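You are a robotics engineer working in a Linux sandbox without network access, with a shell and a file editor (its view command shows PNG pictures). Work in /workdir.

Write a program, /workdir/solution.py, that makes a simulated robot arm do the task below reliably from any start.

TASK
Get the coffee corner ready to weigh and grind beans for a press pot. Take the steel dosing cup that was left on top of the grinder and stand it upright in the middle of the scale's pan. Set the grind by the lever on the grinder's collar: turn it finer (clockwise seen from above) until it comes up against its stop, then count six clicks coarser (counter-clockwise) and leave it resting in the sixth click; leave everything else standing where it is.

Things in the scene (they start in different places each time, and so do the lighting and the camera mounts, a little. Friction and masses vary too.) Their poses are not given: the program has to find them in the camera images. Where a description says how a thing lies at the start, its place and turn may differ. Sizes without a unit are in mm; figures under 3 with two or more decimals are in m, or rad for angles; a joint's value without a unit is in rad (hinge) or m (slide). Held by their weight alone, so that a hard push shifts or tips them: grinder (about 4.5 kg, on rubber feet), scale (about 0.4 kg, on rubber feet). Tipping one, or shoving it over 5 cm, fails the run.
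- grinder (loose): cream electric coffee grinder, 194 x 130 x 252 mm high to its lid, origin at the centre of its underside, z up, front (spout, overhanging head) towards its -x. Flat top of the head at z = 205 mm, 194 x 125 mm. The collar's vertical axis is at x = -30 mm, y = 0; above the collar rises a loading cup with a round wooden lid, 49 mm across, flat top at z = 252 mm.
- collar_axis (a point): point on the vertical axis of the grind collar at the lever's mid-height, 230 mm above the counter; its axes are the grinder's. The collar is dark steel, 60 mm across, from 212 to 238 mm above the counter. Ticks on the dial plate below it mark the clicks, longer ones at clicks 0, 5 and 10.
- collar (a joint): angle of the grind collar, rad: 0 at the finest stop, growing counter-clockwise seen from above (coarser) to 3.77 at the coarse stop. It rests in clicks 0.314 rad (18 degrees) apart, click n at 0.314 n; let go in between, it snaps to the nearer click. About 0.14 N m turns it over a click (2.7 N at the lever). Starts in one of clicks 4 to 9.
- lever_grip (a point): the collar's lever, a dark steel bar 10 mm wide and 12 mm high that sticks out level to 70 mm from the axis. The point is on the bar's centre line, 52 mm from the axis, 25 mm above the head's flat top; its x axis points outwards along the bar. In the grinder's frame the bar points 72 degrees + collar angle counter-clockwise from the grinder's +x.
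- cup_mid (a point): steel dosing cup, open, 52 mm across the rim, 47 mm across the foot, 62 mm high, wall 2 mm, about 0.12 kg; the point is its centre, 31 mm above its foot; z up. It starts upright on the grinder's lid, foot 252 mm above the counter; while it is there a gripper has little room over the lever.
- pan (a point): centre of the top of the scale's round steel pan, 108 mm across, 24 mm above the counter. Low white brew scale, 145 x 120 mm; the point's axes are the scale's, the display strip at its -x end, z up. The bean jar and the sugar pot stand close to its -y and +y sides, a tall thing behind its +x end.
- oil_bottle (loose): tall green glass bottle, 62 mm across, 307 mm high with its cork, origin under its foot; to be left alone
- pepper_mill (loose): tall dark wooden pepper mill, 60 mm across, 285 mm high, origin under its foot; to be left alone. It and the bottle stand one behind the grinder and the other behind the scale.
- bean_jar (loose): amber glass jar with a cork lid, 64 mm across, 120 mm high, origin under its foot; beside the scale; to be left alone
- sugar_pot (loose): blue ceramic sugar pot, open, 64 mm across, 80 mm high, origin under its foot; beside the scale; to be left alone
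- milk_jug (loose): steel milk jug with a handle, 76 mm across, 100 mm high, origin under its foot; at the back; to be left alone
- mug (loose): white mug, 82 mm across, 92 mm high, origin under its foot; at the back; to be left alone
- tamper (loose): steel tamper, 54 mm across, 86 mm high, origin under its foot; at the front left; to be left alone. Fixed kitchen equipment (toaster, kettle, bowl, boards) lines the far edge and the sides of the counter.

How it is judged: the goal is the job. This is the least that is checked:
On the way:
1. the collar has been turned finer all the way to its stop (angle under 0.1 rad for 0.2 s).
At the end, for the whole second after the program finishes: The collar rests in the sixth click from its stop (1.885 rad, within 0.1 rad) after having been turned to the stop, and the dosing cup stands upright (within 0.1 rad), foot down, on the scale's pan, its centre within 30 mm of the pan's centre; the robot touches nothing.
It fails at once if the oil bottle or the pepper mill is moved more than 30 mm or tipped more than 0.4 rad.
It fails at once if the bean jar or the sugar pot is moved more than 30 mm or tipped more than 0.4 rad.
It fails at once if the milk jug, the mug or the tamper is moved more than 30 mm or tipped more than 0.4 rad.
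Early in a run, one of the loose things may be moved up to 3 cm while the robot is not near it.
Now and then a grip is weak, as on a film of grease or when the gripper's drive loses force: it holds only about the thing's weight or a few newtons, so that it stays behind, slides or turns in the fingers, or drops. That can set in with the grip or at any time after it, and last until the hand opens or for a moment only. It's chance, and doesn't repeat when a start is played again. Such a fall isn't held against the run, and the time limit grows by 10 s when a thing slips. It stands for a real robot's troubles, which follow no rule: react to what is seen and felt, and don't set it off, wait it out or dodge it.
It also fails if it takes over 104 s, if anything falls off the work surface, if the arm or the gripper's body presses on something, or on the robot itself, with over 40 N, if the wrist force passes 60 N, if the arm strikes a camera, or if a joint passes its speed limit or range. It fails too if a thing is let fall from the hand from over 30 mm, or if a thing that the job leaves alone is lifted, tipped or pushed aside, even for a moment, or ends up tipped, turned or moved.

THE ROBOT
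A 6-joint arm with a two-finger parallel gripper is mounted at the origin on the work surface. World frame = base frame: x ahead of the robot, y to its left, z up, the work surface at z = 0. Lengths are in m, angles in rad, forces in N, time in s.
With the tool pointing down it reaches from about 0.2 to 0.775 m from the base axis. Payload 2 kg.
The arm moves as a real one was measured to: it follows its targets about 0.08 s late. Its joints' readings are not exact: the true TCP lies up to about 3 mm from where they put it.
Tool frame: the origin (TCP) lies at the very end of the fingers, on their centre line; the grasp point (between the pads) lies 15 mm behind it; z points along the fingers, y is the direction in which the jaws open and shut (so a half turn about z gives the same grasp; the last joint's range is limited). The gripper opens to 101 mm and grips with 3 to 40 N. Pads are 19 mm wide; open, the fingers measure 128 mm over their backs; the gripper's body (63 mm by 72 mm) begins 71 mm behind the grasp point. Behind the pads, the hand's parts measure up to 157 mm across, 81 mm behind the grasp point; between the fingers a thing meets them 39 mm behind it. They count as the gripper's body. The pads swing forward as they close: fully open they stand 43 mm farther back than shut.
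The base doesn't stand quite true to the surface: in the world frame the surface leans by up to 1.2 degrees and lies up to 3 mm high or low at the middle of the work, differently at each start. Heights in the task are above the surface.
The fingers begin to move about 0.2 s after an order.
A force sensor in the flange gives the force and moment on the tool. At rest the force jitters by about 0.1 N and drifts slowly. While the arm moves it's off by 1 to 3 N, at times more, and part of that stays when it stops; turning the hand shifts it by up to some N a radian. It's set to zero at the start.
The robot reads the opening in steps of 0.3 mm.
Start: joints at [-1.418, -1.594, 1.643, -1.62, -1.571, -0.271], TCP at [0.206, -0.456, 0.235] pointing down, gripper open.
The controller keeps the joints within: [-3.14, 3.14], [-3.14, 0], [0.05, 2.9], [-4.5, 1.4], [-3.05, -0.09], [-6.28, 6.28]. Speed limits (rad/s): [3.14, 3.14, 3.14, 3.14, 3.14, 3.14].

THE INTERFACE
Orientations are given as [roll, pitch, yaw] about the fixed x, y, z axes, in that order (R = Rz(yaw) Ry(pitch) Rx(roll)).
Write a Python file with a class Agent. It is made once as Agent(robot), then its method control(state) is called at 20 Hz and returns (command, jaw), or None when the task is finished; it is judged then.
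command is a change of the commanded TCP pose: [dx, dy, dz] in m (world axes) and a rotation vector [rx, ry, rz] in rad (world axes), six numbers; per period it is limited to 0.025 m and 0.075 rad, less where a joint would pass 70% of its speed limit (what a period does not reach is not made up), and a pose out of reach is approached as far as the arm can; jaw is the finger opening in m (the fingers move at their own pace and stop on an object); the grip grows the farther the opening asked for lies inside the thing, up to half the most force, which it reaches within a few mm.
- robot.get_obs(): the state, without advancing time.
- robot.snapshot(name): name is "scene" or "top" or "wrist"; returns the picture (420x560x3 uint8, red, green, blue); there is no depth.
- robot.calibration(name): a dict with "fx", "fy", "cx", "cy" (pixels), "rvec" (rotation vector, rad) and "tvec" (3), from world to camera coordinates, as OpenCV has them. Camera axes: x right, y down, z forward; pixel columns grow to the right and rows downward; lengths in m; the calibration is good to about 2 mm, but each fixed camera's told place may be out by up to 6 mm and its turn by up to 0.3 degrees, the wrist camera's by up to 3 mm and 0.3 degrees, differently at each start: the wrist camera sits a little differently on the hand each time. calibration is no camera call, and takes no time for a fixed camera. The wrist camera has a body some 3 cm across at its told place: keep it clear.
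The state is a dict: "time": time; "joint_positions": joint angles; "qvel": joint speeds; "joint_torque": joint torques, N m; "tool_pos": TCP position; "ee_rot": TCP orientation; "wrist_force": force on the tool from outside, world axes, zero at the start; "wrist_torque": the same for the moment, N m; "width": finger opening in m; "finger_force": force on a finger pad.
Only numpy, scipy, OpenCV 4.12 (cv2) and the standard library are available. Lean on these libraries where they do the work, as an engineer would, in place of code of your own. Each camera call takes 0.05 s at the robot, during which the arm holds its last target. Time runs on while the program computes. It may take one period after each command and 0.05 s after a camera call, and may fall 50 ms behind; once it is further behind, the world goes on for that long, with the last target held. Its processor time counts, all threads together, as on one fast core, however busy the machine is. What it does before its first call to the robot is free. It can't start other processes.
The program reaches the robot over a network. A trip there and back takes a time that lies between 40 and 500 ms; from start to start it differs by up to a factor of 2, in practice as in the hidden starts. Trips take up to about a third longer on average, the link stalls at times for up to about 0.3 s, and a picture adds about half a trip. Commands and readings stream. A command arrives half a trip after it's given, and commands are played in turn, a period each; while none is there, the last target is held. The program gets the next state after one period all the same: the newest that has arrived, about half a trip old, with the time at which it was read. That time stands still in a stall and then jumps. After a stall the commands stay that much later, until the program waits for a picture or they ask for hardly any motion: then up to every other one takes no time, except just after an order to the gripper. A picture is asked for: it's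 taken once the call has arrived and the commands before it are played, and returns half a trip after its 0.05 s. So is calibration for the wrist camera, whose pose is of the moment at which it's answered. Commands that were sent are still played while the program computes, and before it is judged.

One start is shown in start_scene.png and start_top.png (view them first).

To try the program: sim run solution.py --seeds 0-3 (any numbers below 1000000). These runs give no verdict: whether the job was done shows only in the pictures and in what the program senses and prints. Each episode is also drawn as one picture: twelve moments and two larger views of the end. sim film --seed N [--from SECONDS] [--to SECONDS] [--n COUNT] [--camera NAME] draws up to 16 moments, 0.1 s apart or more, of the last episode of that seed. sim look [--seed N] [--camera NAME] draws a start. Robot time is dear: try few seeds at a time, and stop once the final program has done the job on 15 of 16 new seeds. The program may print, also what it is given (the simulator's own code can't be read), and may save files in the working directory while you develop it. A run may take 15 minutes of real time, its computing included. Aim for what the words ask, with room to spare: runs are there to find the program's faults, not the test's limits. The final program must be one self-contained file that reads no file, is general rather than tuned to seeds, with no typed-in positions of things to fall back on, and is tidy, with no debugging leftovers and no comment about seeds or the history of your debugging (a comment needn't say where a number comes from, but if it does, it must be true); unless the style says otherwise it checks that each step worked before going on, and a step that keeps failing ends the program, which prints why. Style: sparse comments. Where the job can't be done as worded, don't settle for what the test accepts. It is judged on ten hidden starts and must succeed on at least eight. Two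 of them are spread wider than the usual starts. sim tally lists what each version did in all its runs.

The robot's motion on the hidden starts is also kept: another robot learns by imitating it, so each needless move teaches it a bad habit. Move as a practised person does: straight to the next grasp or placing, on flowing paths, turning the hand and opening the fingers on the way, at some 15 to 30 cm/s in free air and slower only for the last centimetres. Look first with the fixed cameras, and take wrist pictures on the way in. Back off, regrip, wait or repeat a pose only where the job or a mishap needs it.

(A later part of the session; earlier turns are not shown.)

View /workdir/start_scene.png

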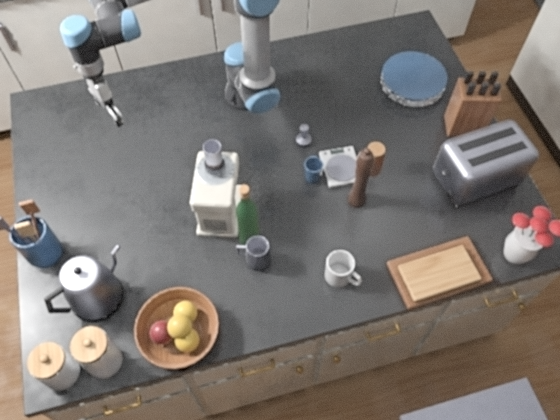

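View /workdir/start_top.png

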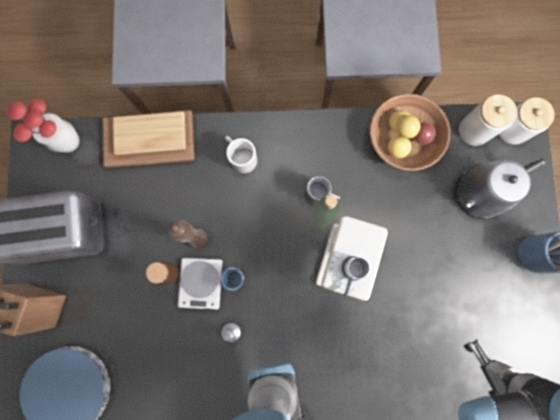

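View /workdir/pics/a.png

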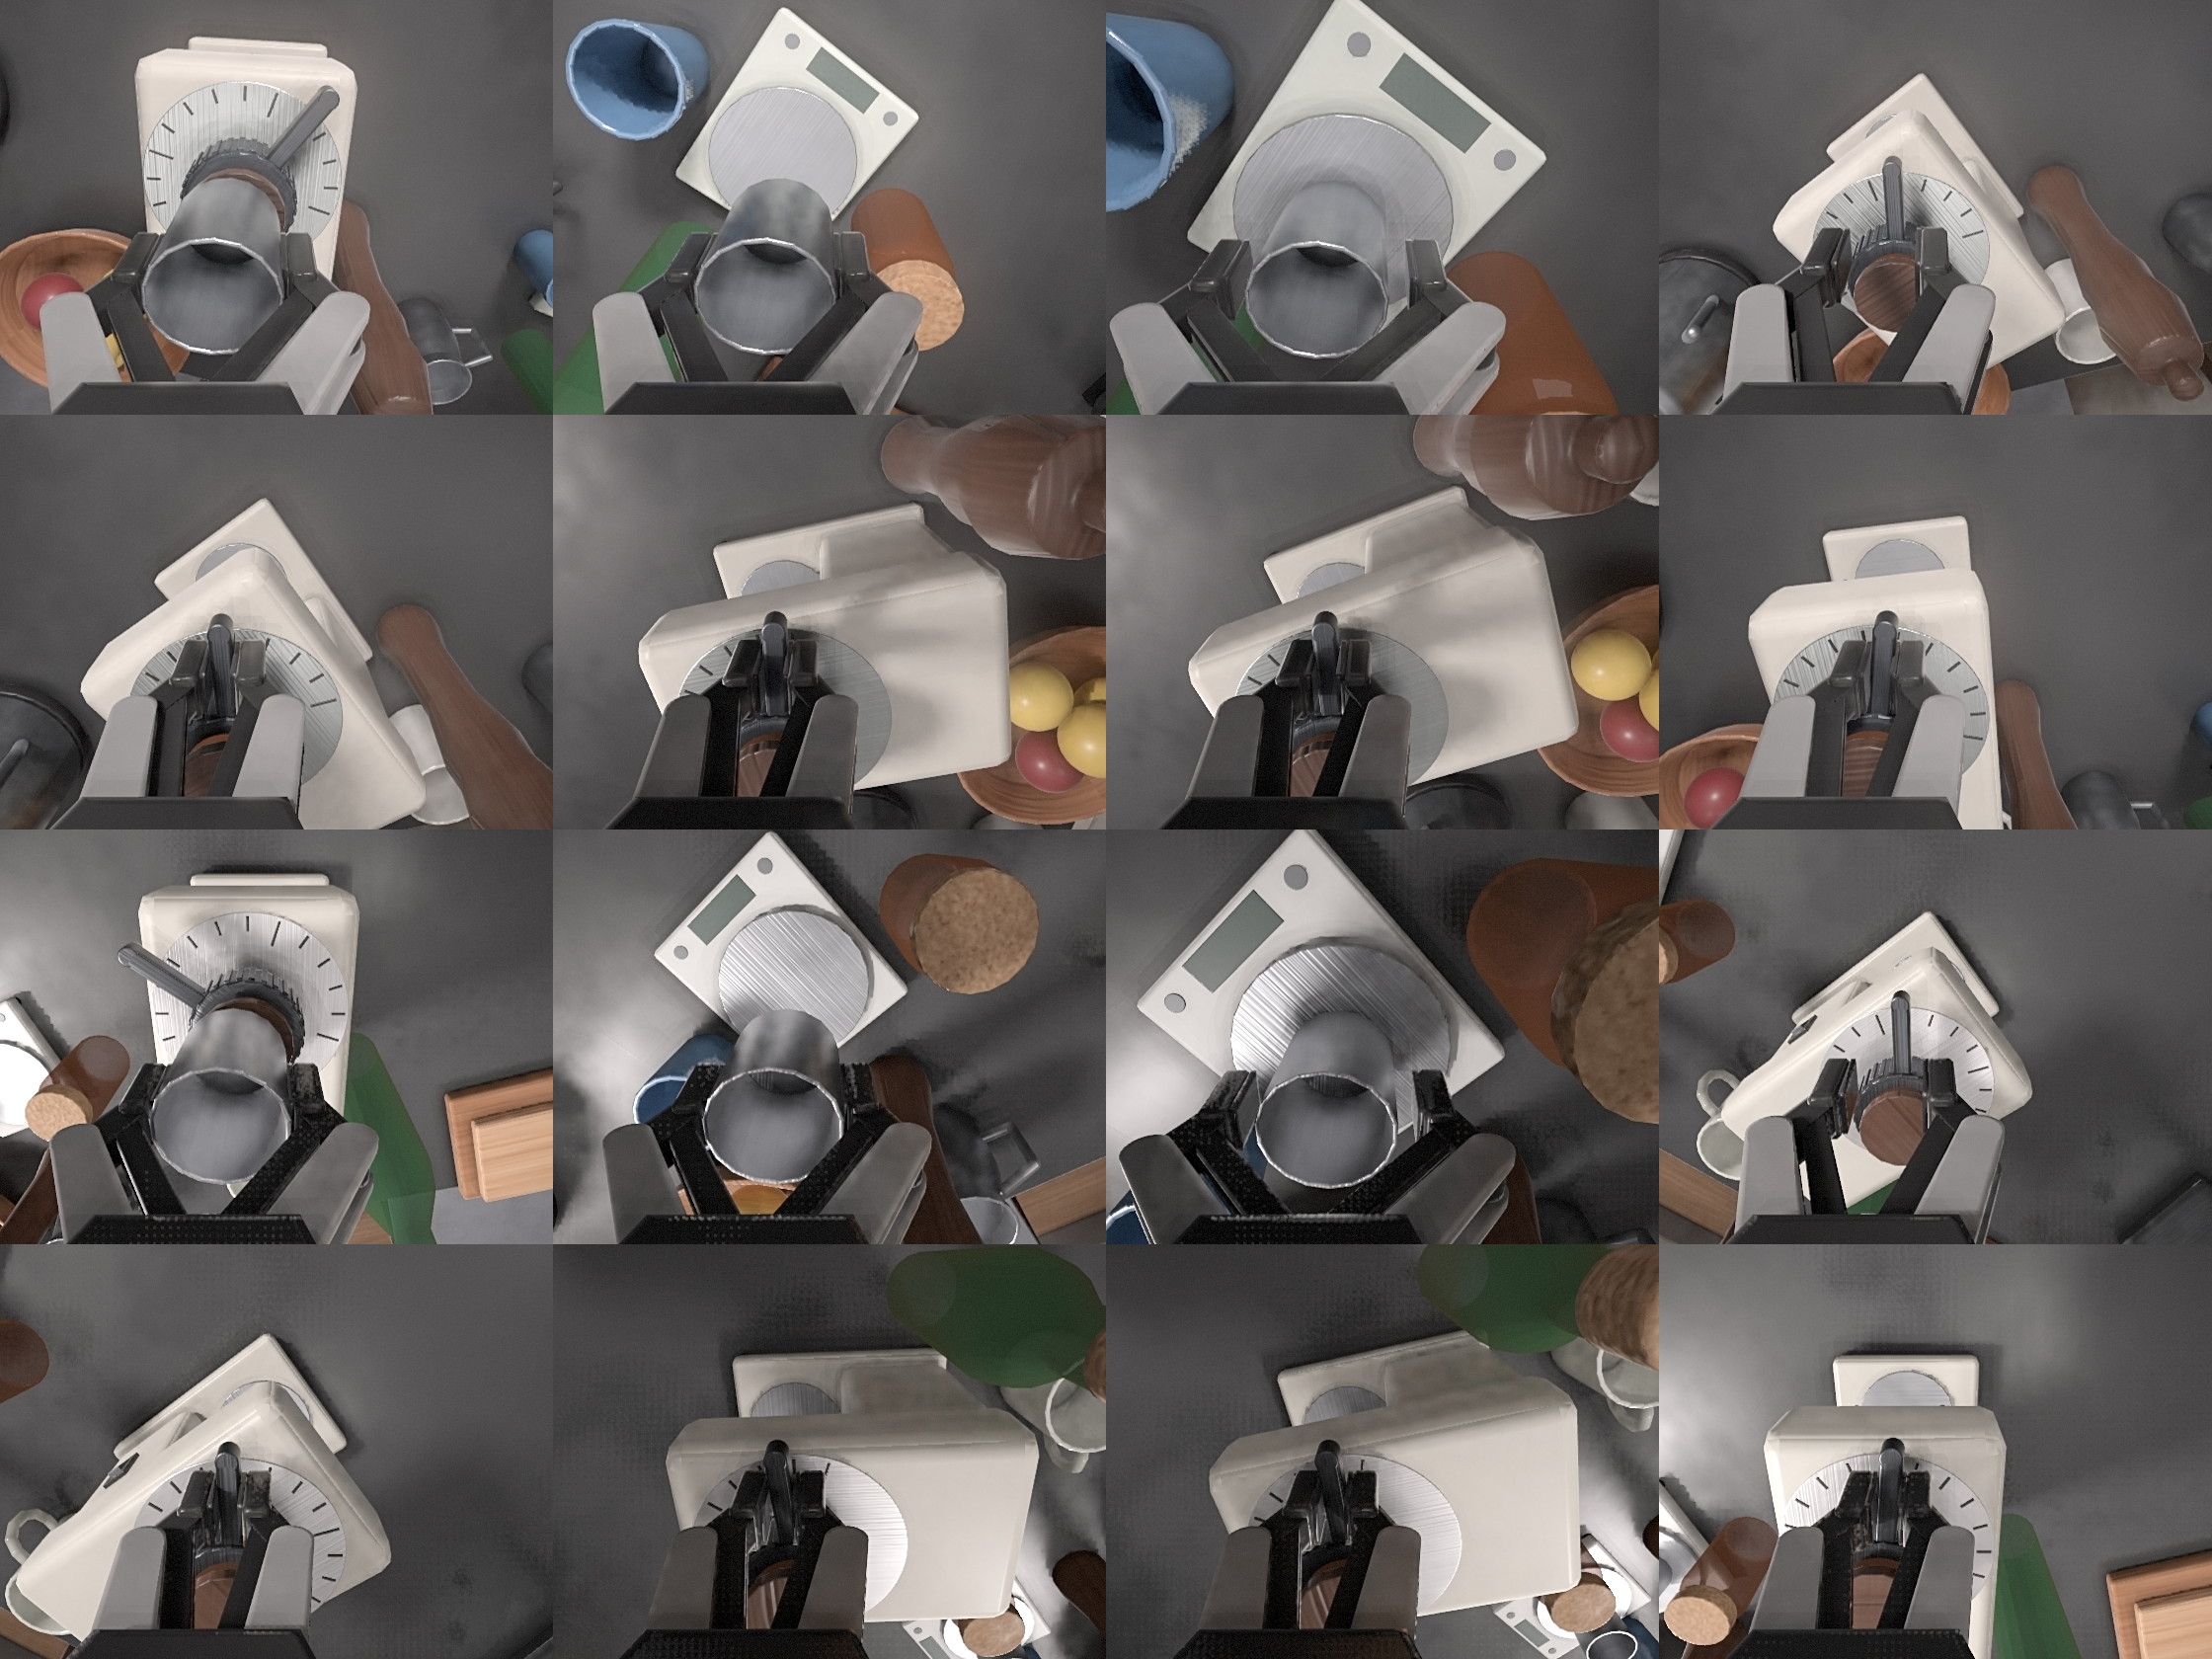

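```bash
cd /workdir; sed -e 's/s.jaw=.009;/s.jaw=.0135;/' -e 's/np.linspace(ang,.1,60)\]),.2)/np.linspace(ang,.1,60)]),.06)/' -e 's/range(60):/range(0):/; s/raised(pl,.005)/raised(pl,0)/' ex2.py > ex3.py; sim run ex3.py --seeds 1
cat > show2.py <<'E'
from lib import *
import sys
np.set_printoptions(precision=2,suppress=True,linewidth=170)
f=sorted(glob.glob('d/f*.pkl'))[-1]
L,P=pickle.load(open(f,'rb'));save('a',grid([P[i][1] for i in (5,6,7,8,9,10)],3))
b=None
for k,(st,c,j,tag) in enumerate(L):
    if tag in('lgrip','turn','stop','back','out'):
      if tag=='lgrip' and st['width']>.025: b=st
      if k%2 and tag!='back' :continue
      T=Rot.from_euler('xyz',st['ee_rot']).as_matrix()
      print(tag,'%.2f'%st['time'],'yaw %.1f'%(np.degrees(st['ee_rot'][2])),'F',T.T@(st['wrist_force']-b['wrist_force']),'M',T.T@(st['wrist_torque']-b['wrist_torque']),'w %.1f ff %.1f'%(st['width']*1e3,st['finger_force']))
E
python3 show2.py
```

View /workdir/pics/a.png

```text
seed 1: ran (31.98 s, 0.18 s of it while the program computed)
  peaks (forces smoothed over 0.04 s; joint_speed as a share of its limit): {'wrist_N': 33.91, 'joint_speed': 0.37}
  printed:
    [ 0.56874611 -0.30892647  0.20849583] 0.3096185897243021 3.944444444444444 [ 0.57224611 -0.30742647  0.31549583] 0.7718873620033264
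    pan [0.61668109 0.15751047 0.02520154] -0.06808066676822007 (array([0.60741055, 0.16303757, 0.192     ]), 0.6412162780761719) [ 0.60591055  0.16653757  0.144      -2.5637657   0.        ]
    [ 0.61668109  0.15751047  0.03920154 -2.5637657   0.        ]
    [ 0.56624592 -0.30988179  0.2089319 ] 0.31620490101784887 4.027777777777779
    [ 0.55874877 -0.32573914  0.20979306] 0.5022071554641511 5.027777777777779
seed 1 drawn, picture: /workdir/pics/film_20_1.png
1 run
lgrip 17.22 yaw 162.6 F [0. 0. 0.] M [0. 0. 0.] w 30.1 ff 0.0
lgrip 17.33 yaw 162.6 F [0. 0. 0.] M [0. 0. 0.] w 30.1 ff 0.0
lgrip 17.43 yaw 162.6 F [0. 0. 0.] M [0. 0. 0.] w 30.1 ff 0.0
lgrip 17.52 yaw 162.6 F [0. 0. 0.] M [0. 0. 0.] w 28.7 ff 0.0
lgrip 17.62 yaw 162.6 F [ 2.55  6.02 -5.87] M [-1.89  0.59 -0.02] w 15.6 ff 2.8
lgrip 17.72 yaw 162.6 F [ 2.49  5.24 -4.23] M [-1.65  0.65 -0.03] w 13.6 ff 2.6
lgrip 17.83 yaw 162.6 F [ 2.72  5.13 -4.3 ] M [-1.64  0.65 -0.04] w 13.6 ff 2.5
lgrip 17.93 yaw 162.6 F [ 2.62  4.98 -4.35] M [-1.64  0.65 -0.06] w 13.6 ff 2.5
lgrip 18.03 yaw 162.6 F [ 2.49  4.93 -4.42] M [-1.62  0.62 -0.05] w 13.6 ff 2.5
turn 18.47 yaw 162.6 F [ 2.56  4.96 -4.6 ] M [-1.63  0.64 -0.06] w 13.6 ff 2.5
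turn 18.57 yaw 162.6 F [ 2.74  5.03 -4.61] M [-1.6   0.66 -0.07] w 13.6 ff 2.5
turn 18.67 yaw 162.4 F [ 2.3   4.27 -4.43] M [-1.42  0.69 -0.06] w 13.6 ff 2.3
turn 18.76 yaw 161.8 F [ 1.72  3.1  -3.06] M [-1.07  0.51 -0.03] w 13.6 ff 1.7
turn 18.86 yaw 160.9 F [ 1.49  1.62 -2.05] M [-0.57  0.36 -0.02] w 13.6 ff 0.9
turn 18.97 yaw 159.4 F [ 0.29 -0.18  0.03] M [ 0.03 -0.02 -0.01] w 13.6 ff 0.0
turn 19.06 yaw 158.0 F [ 0.58 -0.27  0.39] M [ 0.03 -0.   -0.02] w 13.6 ff 0.0
turn 19.16 yaw 156.6 F [ 0.87 -1.33  0.01] M [ 0.3   0.01 -0.02] w 13.6 ff 0.4
turn 19.27 yaw 155.0 F [ 0.27 -3.43  0.25] M [ 1.13  0.07 -0.05] w 13.6 ff 1.7
turn 19.37 yaw 153.5 F [ 0.41 -5.51  0.02] M [ 1.85  0.11 -0.08] w 13.6 ff 2.8
turn 19.47 yaw 152.1 F [ 1.17 -8.06 -0.42] M [ 2.52  0.22 -0.09] w 13.6 ff 3.8
turn 19.56 yaw 150.7 F [ 1.43 -9.3  -0.55] M [ 3.1   0.33 -0.1 ] w 13.6 ff 4.7
turn 19.66 yaw 149.2 F [  2.79 -11.57  -1.52] M [ 3.75  0.47 -0.1 ] w 13.6 ff 5.6
turn 19.76 yaw 147.8 F [  2.31 -13.17  -1.6 ] M [ 4.41  0.61 -0.14] w 13.6 ff 6.6
turn 19.86 yaw 146.3 F [  2.69 -13.94  -1.15] M [ 4.59  0.74 -0.14] w 13.6 ff 6.8
turn 19.96 yaw 144.9 F [ 1.31  1.37 -0.01] M [-0.05  0.02 -0.03] w 13.6 ff 0.0
turn 20.06 yaw 143.5 F [1.4  3.24 0.44] M [-0.91 -0.2  -0.04] w 13.6 ff 1.4
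turn 20.15 yaw 142.1 F [1.4  2.27 0.06] M [-0.47  0.02 -0.04] w 13.6 ff 0.7
turn 20.25 yaw 140.7 F [0.94 1.08 0.26] M [ 0.02 -0.   -0.04] w 13.6 ff 0.0
turn 20.37 yaw 139.0 F [1.02 1.04 0.06] M [-0.    0.   -0.04] w 13.6 ff 0.0
turn 20.47 yaw 137.5 F [ 0.83 -0.76  0.06] M [ 0.6   0.08 -0.06] w 13.6 ff 0.9
turn 20.56 yaw 136.2 F [ 1.6  -3.31 -0.94] M [ 1.35  0.23 -0.09] w 13.6 ff 2.0
turn 20.66 yaw 134.7 F [ 2.01 -6.09 -1.65] M [ 2.17  0.42 -0.1 ] w 13.6 ff 3.2
turn 20.75 yaw 133.3 F [ 3.18 -7.95 -2.08] M [ 2.86  0.59 -0.12] w 13.6 ff 4.3
turn 20.87 yaw 131.6 F [  3.57 -10.61  -2.45] M [ 3.72  0.82 -0.14] w 13.6 ff 5.5
turn 20.96 yaw 130.3 F [  4.73 -12.03  -3.59] M [ 4.38  1.06 -0.15] w 13.6 ff 6.5
turn 21.04 yaw 129.1 F [  5.35 -14.47  -4.85] M [ 4.99  1.27 -0.18] w 13.9 ff 7.4
turn 21.17 yaw 127.2 F [  6.14 -15.72  -6.27] M [ 5.68  1.6  -0.17] w 13.9 ff 8.3
turn 21.27 yaw 125.8 F [  6.67 -16.68  -8.39] M [ 6.09  1.56 -0.19] w 13.9 ff 8.9
turn 21.37 yaw 124.3 F [ 0.53  2.9  -0.09] M [-0.18 -0.11 -0.07] w 13.6 ff 0.3
turn 21.46 yaw 123.0 F [ 2.42  1.66 -0.4 ] M [-0.01  0.01 -0.07] w 13.6 ff 0.0
turn 21.57 yaw 121.5 F [ 1.51  0.97 -0.34] M [ 0.2   0.02 -0.05] w 13.6 ff 0.3
turn 21.65 yaw 120.3 F [ 2.79 -0.99 -1.25] M [ 0.95  0.18 -0.09] w 13.6 ff 1.4
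turn 21.74 yaw 118.9 F [ 3.2  -3.89 -2.18] M [ 1.75  0.37 -0.1 ] w 13.6 ff 2.7
turn 21.86 yaw 117.2 F [ 4.3  -6.78 -3.89] M [ 2.76  0.6  -0.13] w 13.6 ff 4.1
turn 21.96 yaw 115.7 F [ 4.65 -9.41 -3.71] M [ 3.57  0.78 -0.16] w 13.6 ff 5.3
turn 22.07 yaw 114.1 F [  4.86 -10.68  -5.49] M [ 4.42  0.99 -0.15] w 13.6 ff 6.6
turn 22.17 yaw 112.7 F [  5.99 -13.64  -6.37] M [ 5.22  1.14 -0.17] w 13.9 ff 7.8
turn 22.26 yaw 111.3 F [  6.46 -15.26  -7.8 ] M [ 5.85  1.38 -0.2 ] w 13.9 ff 8.7
turn 22.37 yaw 109.8 F [  7.01 -17.37 -10.54] M [ 6.28  1.44 -0.2 ] w 13.9 ff 9.3
turn 22.47 yaw 108.3 F [ 2.43  1.95 -0.28] M [ 0.32  0.14 -0.08] w 13.6 ff 0.8
turn 22.57 yaw 106.9 F [ 3.14  2.52 -0.07] M [-0.    0.02 -0.08] w 13.6 ff 0.0
turn 22.66 yaw 105.6 F [ 2.53  2.28 -0.38] M [ 0.01  0.01 -0.09] w 13.6 ff 0.0
turn 22.77 yaw 104.0 F [ 3.03 -0.04 -1.66] M [ 0.81  0.11 -0.09] w 13.6 ff 1.2
turn 22.85 yaw 102.8 F [ 3.67 -2.27 -2.2 ] M [ 1.61  0.24 -0.12] w 13.6 ff 2.4
turn 22.96 yaw 101.2 F [ 4.65 -5.51 -4.17] M [ 2.57  0.39 -0.14] w 13.6 ff 3.9
turn 23.07 yaw 99.6 F [ 5.36 -8.35 -4.94] M [ 3.49  0.53 -0.16] w 13.6 ff 5.3
turn 23.17 yaw 98.1 F [  4.67 -10.57  -5.84] M [ 4.31  0.62 -0.18] w 13.6 ff 6.5
turn 23.27 yaw 96.9 F [  5.18 -12.09  -6.58] M [ 4.77  0.62 -0.18] w 13.6 ff 7.3
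turn 23.37 yaw 96.2 F [  4.67 -12.98  -6.96] M [ 4.93  0.62 -0.18] w 13.9 ff 7.5
turn 23.47 yaw 95.9 F [  5.09 -12.23  -6.74] M [ 4.79  0.6  -0.19] w 13.9 ff 7.3
turn 23.54 yaw 95.8 F [  5.34 -11.9   -6.43] M [ 4.65  0.58 -0.18] w 13.9 ff 7.1
stop 24.01 yaw 95.8 F [  5.16 -11.29  -6.18] M [ 4.46  0.57 -0.18] w 13.9 ff 6.8
stop 24.10 yaw 95.8 F [  5.01 -11.37  -6.16] M [ 4.46  0.57 -0.19] w 13.9 ff 6.8
stop 24.21 yaw 95.7 F [  5.15 -11.66  -6.28] M [ 4.6   0.59 -0.19] w 13.9 ff 7.0
stop 24.30 yaw 95.5 F [  5.04 -12.16  -6.95] M [ 4.81  0.6  -0.2 ] w 13.9 ff 7.3
stop 24.39 yaw 95.2 F [  5.28 -13.27  -6.69] M [ 4.98  0.58 -0.2 ] w 13.9 ff 7.6
stop 24.51 yaw 94.8 F [  5.38 -13.12  -6.87] M [ 5.15  0.58 -0.22] w 13.9 ff 7.8
stop 24.61 yaw 94.4 F [  5.2  -13.36  -7.39] M [ 5.23  0.59 -0.2 ] w 13.9 ff 8.0
stop 24.70 yaw 94.1 F [  5.69 -13.81  -7.47] M [ 5.29  0.58 -0.21] w 13.9 ff 8.1
stop 24.81 yaw 93.7 F [  5.06 -13.24  -6.19] M [ 5.05  0.51 -0.19] w 13.9 ff 7.4
stop 24.90 yaw 93.4 F [3.58 2.91 0.18] M [-0.06  0.   -0.07] w 13.6 ff 0.0
stop 25.01 yaw 93.1 F [3.36 3.1  0.07] M [-0.01 -0.   -0.09] w 13.6 ff 0.0
stop 25.11 yaw 92.9 F [3.01 5.34 1.04] M [-0.79 -0.23 -0.07] w 13.6 ff 1.2
stop 25.19 yaw 92.9 F [2.77 5.56 1.11] M [-0.86 -0.23 -0.05] w 13.6 ff 1.3
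back 25.26 yaw 92.9 F [2.89 5.44 0.92] M [-0.85 -0.25 -0.06] w 13.6 ff 1.3
back 25.66 yaw 92.9 F [3.   5.24 0.95] M [-0.85 -0.25 -0.06] w 13.6 ff 1.3
back 25.69 yaw 92.9 F [3.13 5.5  1.06] M [-0.86 -0.24 -0.05] w 13.6 ff 1.3
back 25.76 yaw 92.9 F [2.9  5.41 0.89] M [-0.88 -0.24 -0.06] w 13.6 ff 1.4
back 25.81 yaw 93.0 F [3.07 5.67 1.18] M [-1.04 -0.32 -0.07] w 13.6 ff 1.6
back 25.83 yaw 93.2 F [2.63 6.31 1.07] M [-1.13 -0.39 -0.05] w 13.6 ff 1.8
back 25.91 yaw 93.8 F [2.33 7.7  2.56] M [-1.61 -0.56 -0.03] w 13.6 ff 2.6
back 25.94 yaw 94.2 F [1.49 9.02 2.4 ] M [-1.92 -0.67 -0.01] w 13.6 ff 3.0
back 26.01 yaw 95.4 F [ 0.65 11.56  3.76] M [-2.79 -0.91  0.02] w 13.6 ff 4.4
back 26.05 yaw 96.5 F [-0.39 14.63  4.9 ] M [-3.51 -1.13  0.04] w 13.6 ff 5.6
back 26.11 yaw 98.2 F [-0.87 17.95  7.09] M [-4.64 -1.37  0.08] w 13.6 ff 7.4
back 26.15 yaw 99.8 F [-1.65 19.56  8.03] M [-5.3  -1.57  0.11] w 13.6 ff 8.4
back 26.20 yaw 102.0 F [ 0.19 18.8   6.15] M [-4.83 -1.12  0.09] w 13.6 ff 7.7
back 26.26 yaw 104.7 F [-0.44 18.51  5.69] M [-4.76 -0.97  0.1 ] w 13.6 ff 7.6
back 26.31 yaw 107.1 F [-0.35 19.    5.72] M [-4.79 -0.89  0.09] w 13.6 ff 7.6
back 26.36 yaw 109.5 F [-0.19 17.79  5.3 ] M [-4.76 -0.95  0.11] w 13.6 ff 7.6
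back 26.41 yaw 112.0 F [-1.22 16.77  5.07] M [-4.75 -1.05  0.12] w 13.6 ff 7.7
back 26.45 yaw 114.0 F [ 0.09 16.19  4.5 ] M [-4.39 -0.85  0.22] w 13.9 ff 11.3
back 26.51 yaw 116.8 F [ 0.44 15.94  4.42] M [-4.24 -0.77  0.43] w 13.9 ff 17.4
back 26.54 yaw 118.4 F [ 0.18 14.68  3.99] M [-3.99 -0.64  0.56] w 13.9 ff 21.0
back 26.59 yaw 120.8 F [16.65 -7.27 -8.73] M [2.68 3.84 0.32] w 14.2 ff 14.3
back 26.66 yaw 124.1 F [13.91  1.95 -7.8 ] M [0.24 3.97 0.16] w 13.9 ff 8.2
back 26.70 yaw 126.1 F [14.98  4.55 -6.38] M [-0.91  4.11  0.16] w 13.9 ff 8.7
back 26.76 yaw 129.0 F [14.37 10.27 -6.78] M [-2.57  4.17  0.25] w 13.9 ff 12.4
back 26.80 yaw 131.0 F [13.15 12.21 -7.34] M [-3.48  3.8   0.35] w 13.9 ff 15.6
back 26.80 yaw 131.0 F [13.15 12.21 -7.34] M [-3.48  3.8   0.35] w 13.9 ff 15.6
back 26.80 yaw 131.0 F [13.15 12.21 -7.34] M [-3.48  3.8   0.35] w 13.9 ff 15.6
back 26.96 yaw 137.5 F [ 8.8   9.95 -4.14] M [-2.73  2.31  0.62] w 14.2 ff 24.0
back 27.00 yaw 138.0 F [ 9.39 11.37 -4.56] M [-2.98  2.66  0.64] w 14.2 ff 24.1
back 27.05 yaw 138.4 F [10.22 12.1  -4.97] M [-3.13  2.78  0.64] w 14.2 ff 24.3
back 27.11 yaw 140.2 F [ 8.4  13.13 -3.45] M [-3.78  2.39  0.79] w 14.2 ff 28.4
back 27.14 yaw 141.7 F [ 6.36 11.57 -2.72] M [-3.2   1.78  0.87] w 14.2 ff 31.1
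back 27.21 yaw 144.8 F [ 17.71  -0.06 -11.78] M [0.53 5.59 0.3 ] w 14.2 ff 12.6
back 27.26 yaw 147.2 F [ 20.37   1.96 -13.37] M [-0.32  6.34  0.25] w 14.2 ff 11.4
back 27.30 yaw 149.2 F [ 19.77   5.45 -14.08] M [-1.39  6.16  0.31] w 14.2 ff 13.6
back 27.35 yaw 151.6 F [ 18.8    8.01 -16.02] M [-2.27  5.79  0.46] w 14.2 ff 17.9
back 27.41 yaw 154.5 F [ 17.36  11.21 -17.88] M [-3.24  5.48  0.62] w 14.2 ff 23.5
back 27.46 yaw 156.9 F [ 16.68  12.83 -18.04] M [-4.03  5.17  0.77] w 14.2 ff 28.0
back 27.50 yaw 158.9 F [ 14.71  15.1  -20.29] M [-4.81  4.67  0.83] w 14.5 ff 31.0
back 27.56 yaw 161.7 F [ 12.71  17.4  -22.31] M [-5.54  4.34  1.02] w 14.5 ff 36.3
back 27.60 yaw 163.8 F [ 21.43   1.44 -14.18] M [-0.33  6.88  0.24] w 14.5 ff 11.1
back 27.66 yaw 166.6 F [16.18  8.69 -7.01] M [-2.88  5.08  0.15] w 14.2 ff 9.0
back 27.71 yaw 169.0 F [ 15.18  10.84 -15.19] M [-3.38  4.81  0.3 ] w 14.2 ff 13.8
back 27.76 yaw 171.5 F [ 13.95  11.45 -16.15] M [-3.87  4.41  0.44] w 14.2 ff 18.8
back 27.81 yaw 173.9 F [ 14.11  13.24 -18.83] M [-4.53  4.25  0.59] w 14.2 ff 23.3
back 27.86 yaw 176.3 F [ 12.38  15.42 -20.81] M [-5.03  4.08  0.76] w 14.2 ff 28.2
back 27.91 yaw 178.7 F [ 12.25  16.08 -22.77] M [-5.52  3.9   0.93] w 14.5 ff 33.1
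back 27.96 yaw -178.8 F [10.72  1.19 -2.36] M [-0.68  3.34  0.13] w 14.2 ff 5.1
back 28.01 yaw -176.4 F [13.34 14.38 -7.32] M [-4.98  4.41  0.13] w 13.9 ff 8.9
back 28.06 yaw -174.0 F [ 11.32  10.76 -11.24] M [-3.72  3.54  0.38] w 13.9 ff 14.8
back 28.11 yaw -171.6 F [ 10.62  11.82 -12.95] M [-4.09  3.66  0.61] w 13.9 ff 21.2
back 28.16 yaw -169.4 F [ 11.74  13.36 -14.61] M [-4.52  3.86  0.81] w 14.2 ff 27.3
back 28.21 yaw -167.4 F [ 10.85  12.09 -13.  ] M [-4.26  3.61  0.96] w 14.2 ff 31.3
back 28.25 yaw -166.0 F [6.21 3.82 6.56] M [-1.82  1.95  0.8 ] w 14.2 ff 24.1
back 28.30 yaw -164.6 F [ 5.02 -0.73  2.91] M [-0.31  1.62  0.76] w 14.2 ff 21.1
back 28.35 yaw -163.6 F [5.91 2.52 0.73] M [-1.34  1.91  0.88] w 14.2 ff 26.1
back 28.41 yaw -162.8 F [6.9  3.36 1.01] M [-1.61  2.03  0.95] w 14.2 ff 28.3
back 28.46 yaw -162.4 F [ 8.05 -4.68  2.19] M [0.82 2.55 0.18] w 13.9 ff 5.1
back 28.49 yaw -162.2 F [ 7.38 -6.05  2.06] M [1.26 2.39 0.17] w 13.6 ff 4.6
out 28.53 yaw -162.0 F [ 7.15 -7.33  2.76] M [1.78 2.19 0.15] w 13.6 ff 4.0
out 29.02 yaw -161.9 F [  5.85 -10.59   4.04] M [2.82 1.82 0.16] w 13.6 ff 4.7
out 29.12 yaw -161.9 F [  5.85 -10.37   4.  ] M [2.82 1.82 0.14] w 13.6 ff 4.7
out 29.23 yaw -161.9 F [  6.08 -10.22   3.92] M [2.82 1.82 0.16] w 13.6 ff 4.7
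out 29.32 yaw -161.9 F [5.72 1.1  1.76] M [-1.07  1.47  0.04] w 25.0 ff 2.1
out 29.43 yaw -161.9 F [ 3.49 -1.02  1.31] M [-0.36  0.88  0.04] w 29.8 ff 1.1
out 29.51 yaw -161.9 F [ 3.27 -0.95  1.3 ] M [-0.35  0.88  0.05] w 29.8 ff 1.1
out 29.62 yaw -161.9 F [ 3.21 -1.5   2.05] M [-0.2   0.84  0.07] w 29.8 ff 1.1
out 29.73 yaw -161.9 F [ 2.44 -2.43  2.52] M [0.12 0.61 0.06] w 30.1 ff 0.9
out 29.82 yaw -161.9 F [ 1.61 -2.61  2.27] M [0.11 0.45 0.05] w 30.1 ff 0.6
out 29.93 yaw -161.9 F [ 0.16 -2.54  0.1 ] M [0.02 0.   0.04] w 30.1 ff 0.0
out 30.02 yaw -161.9 F [ 0.38 -2.62  0.21] M [0.03 0.01 0.  ] w 30.1 ff 0.0
out 30.12 yaw -161.9 F [-0.   -1.61 -0.26] M [ 0.02 -0.    0.03] w 30.1 ff 0.0
```

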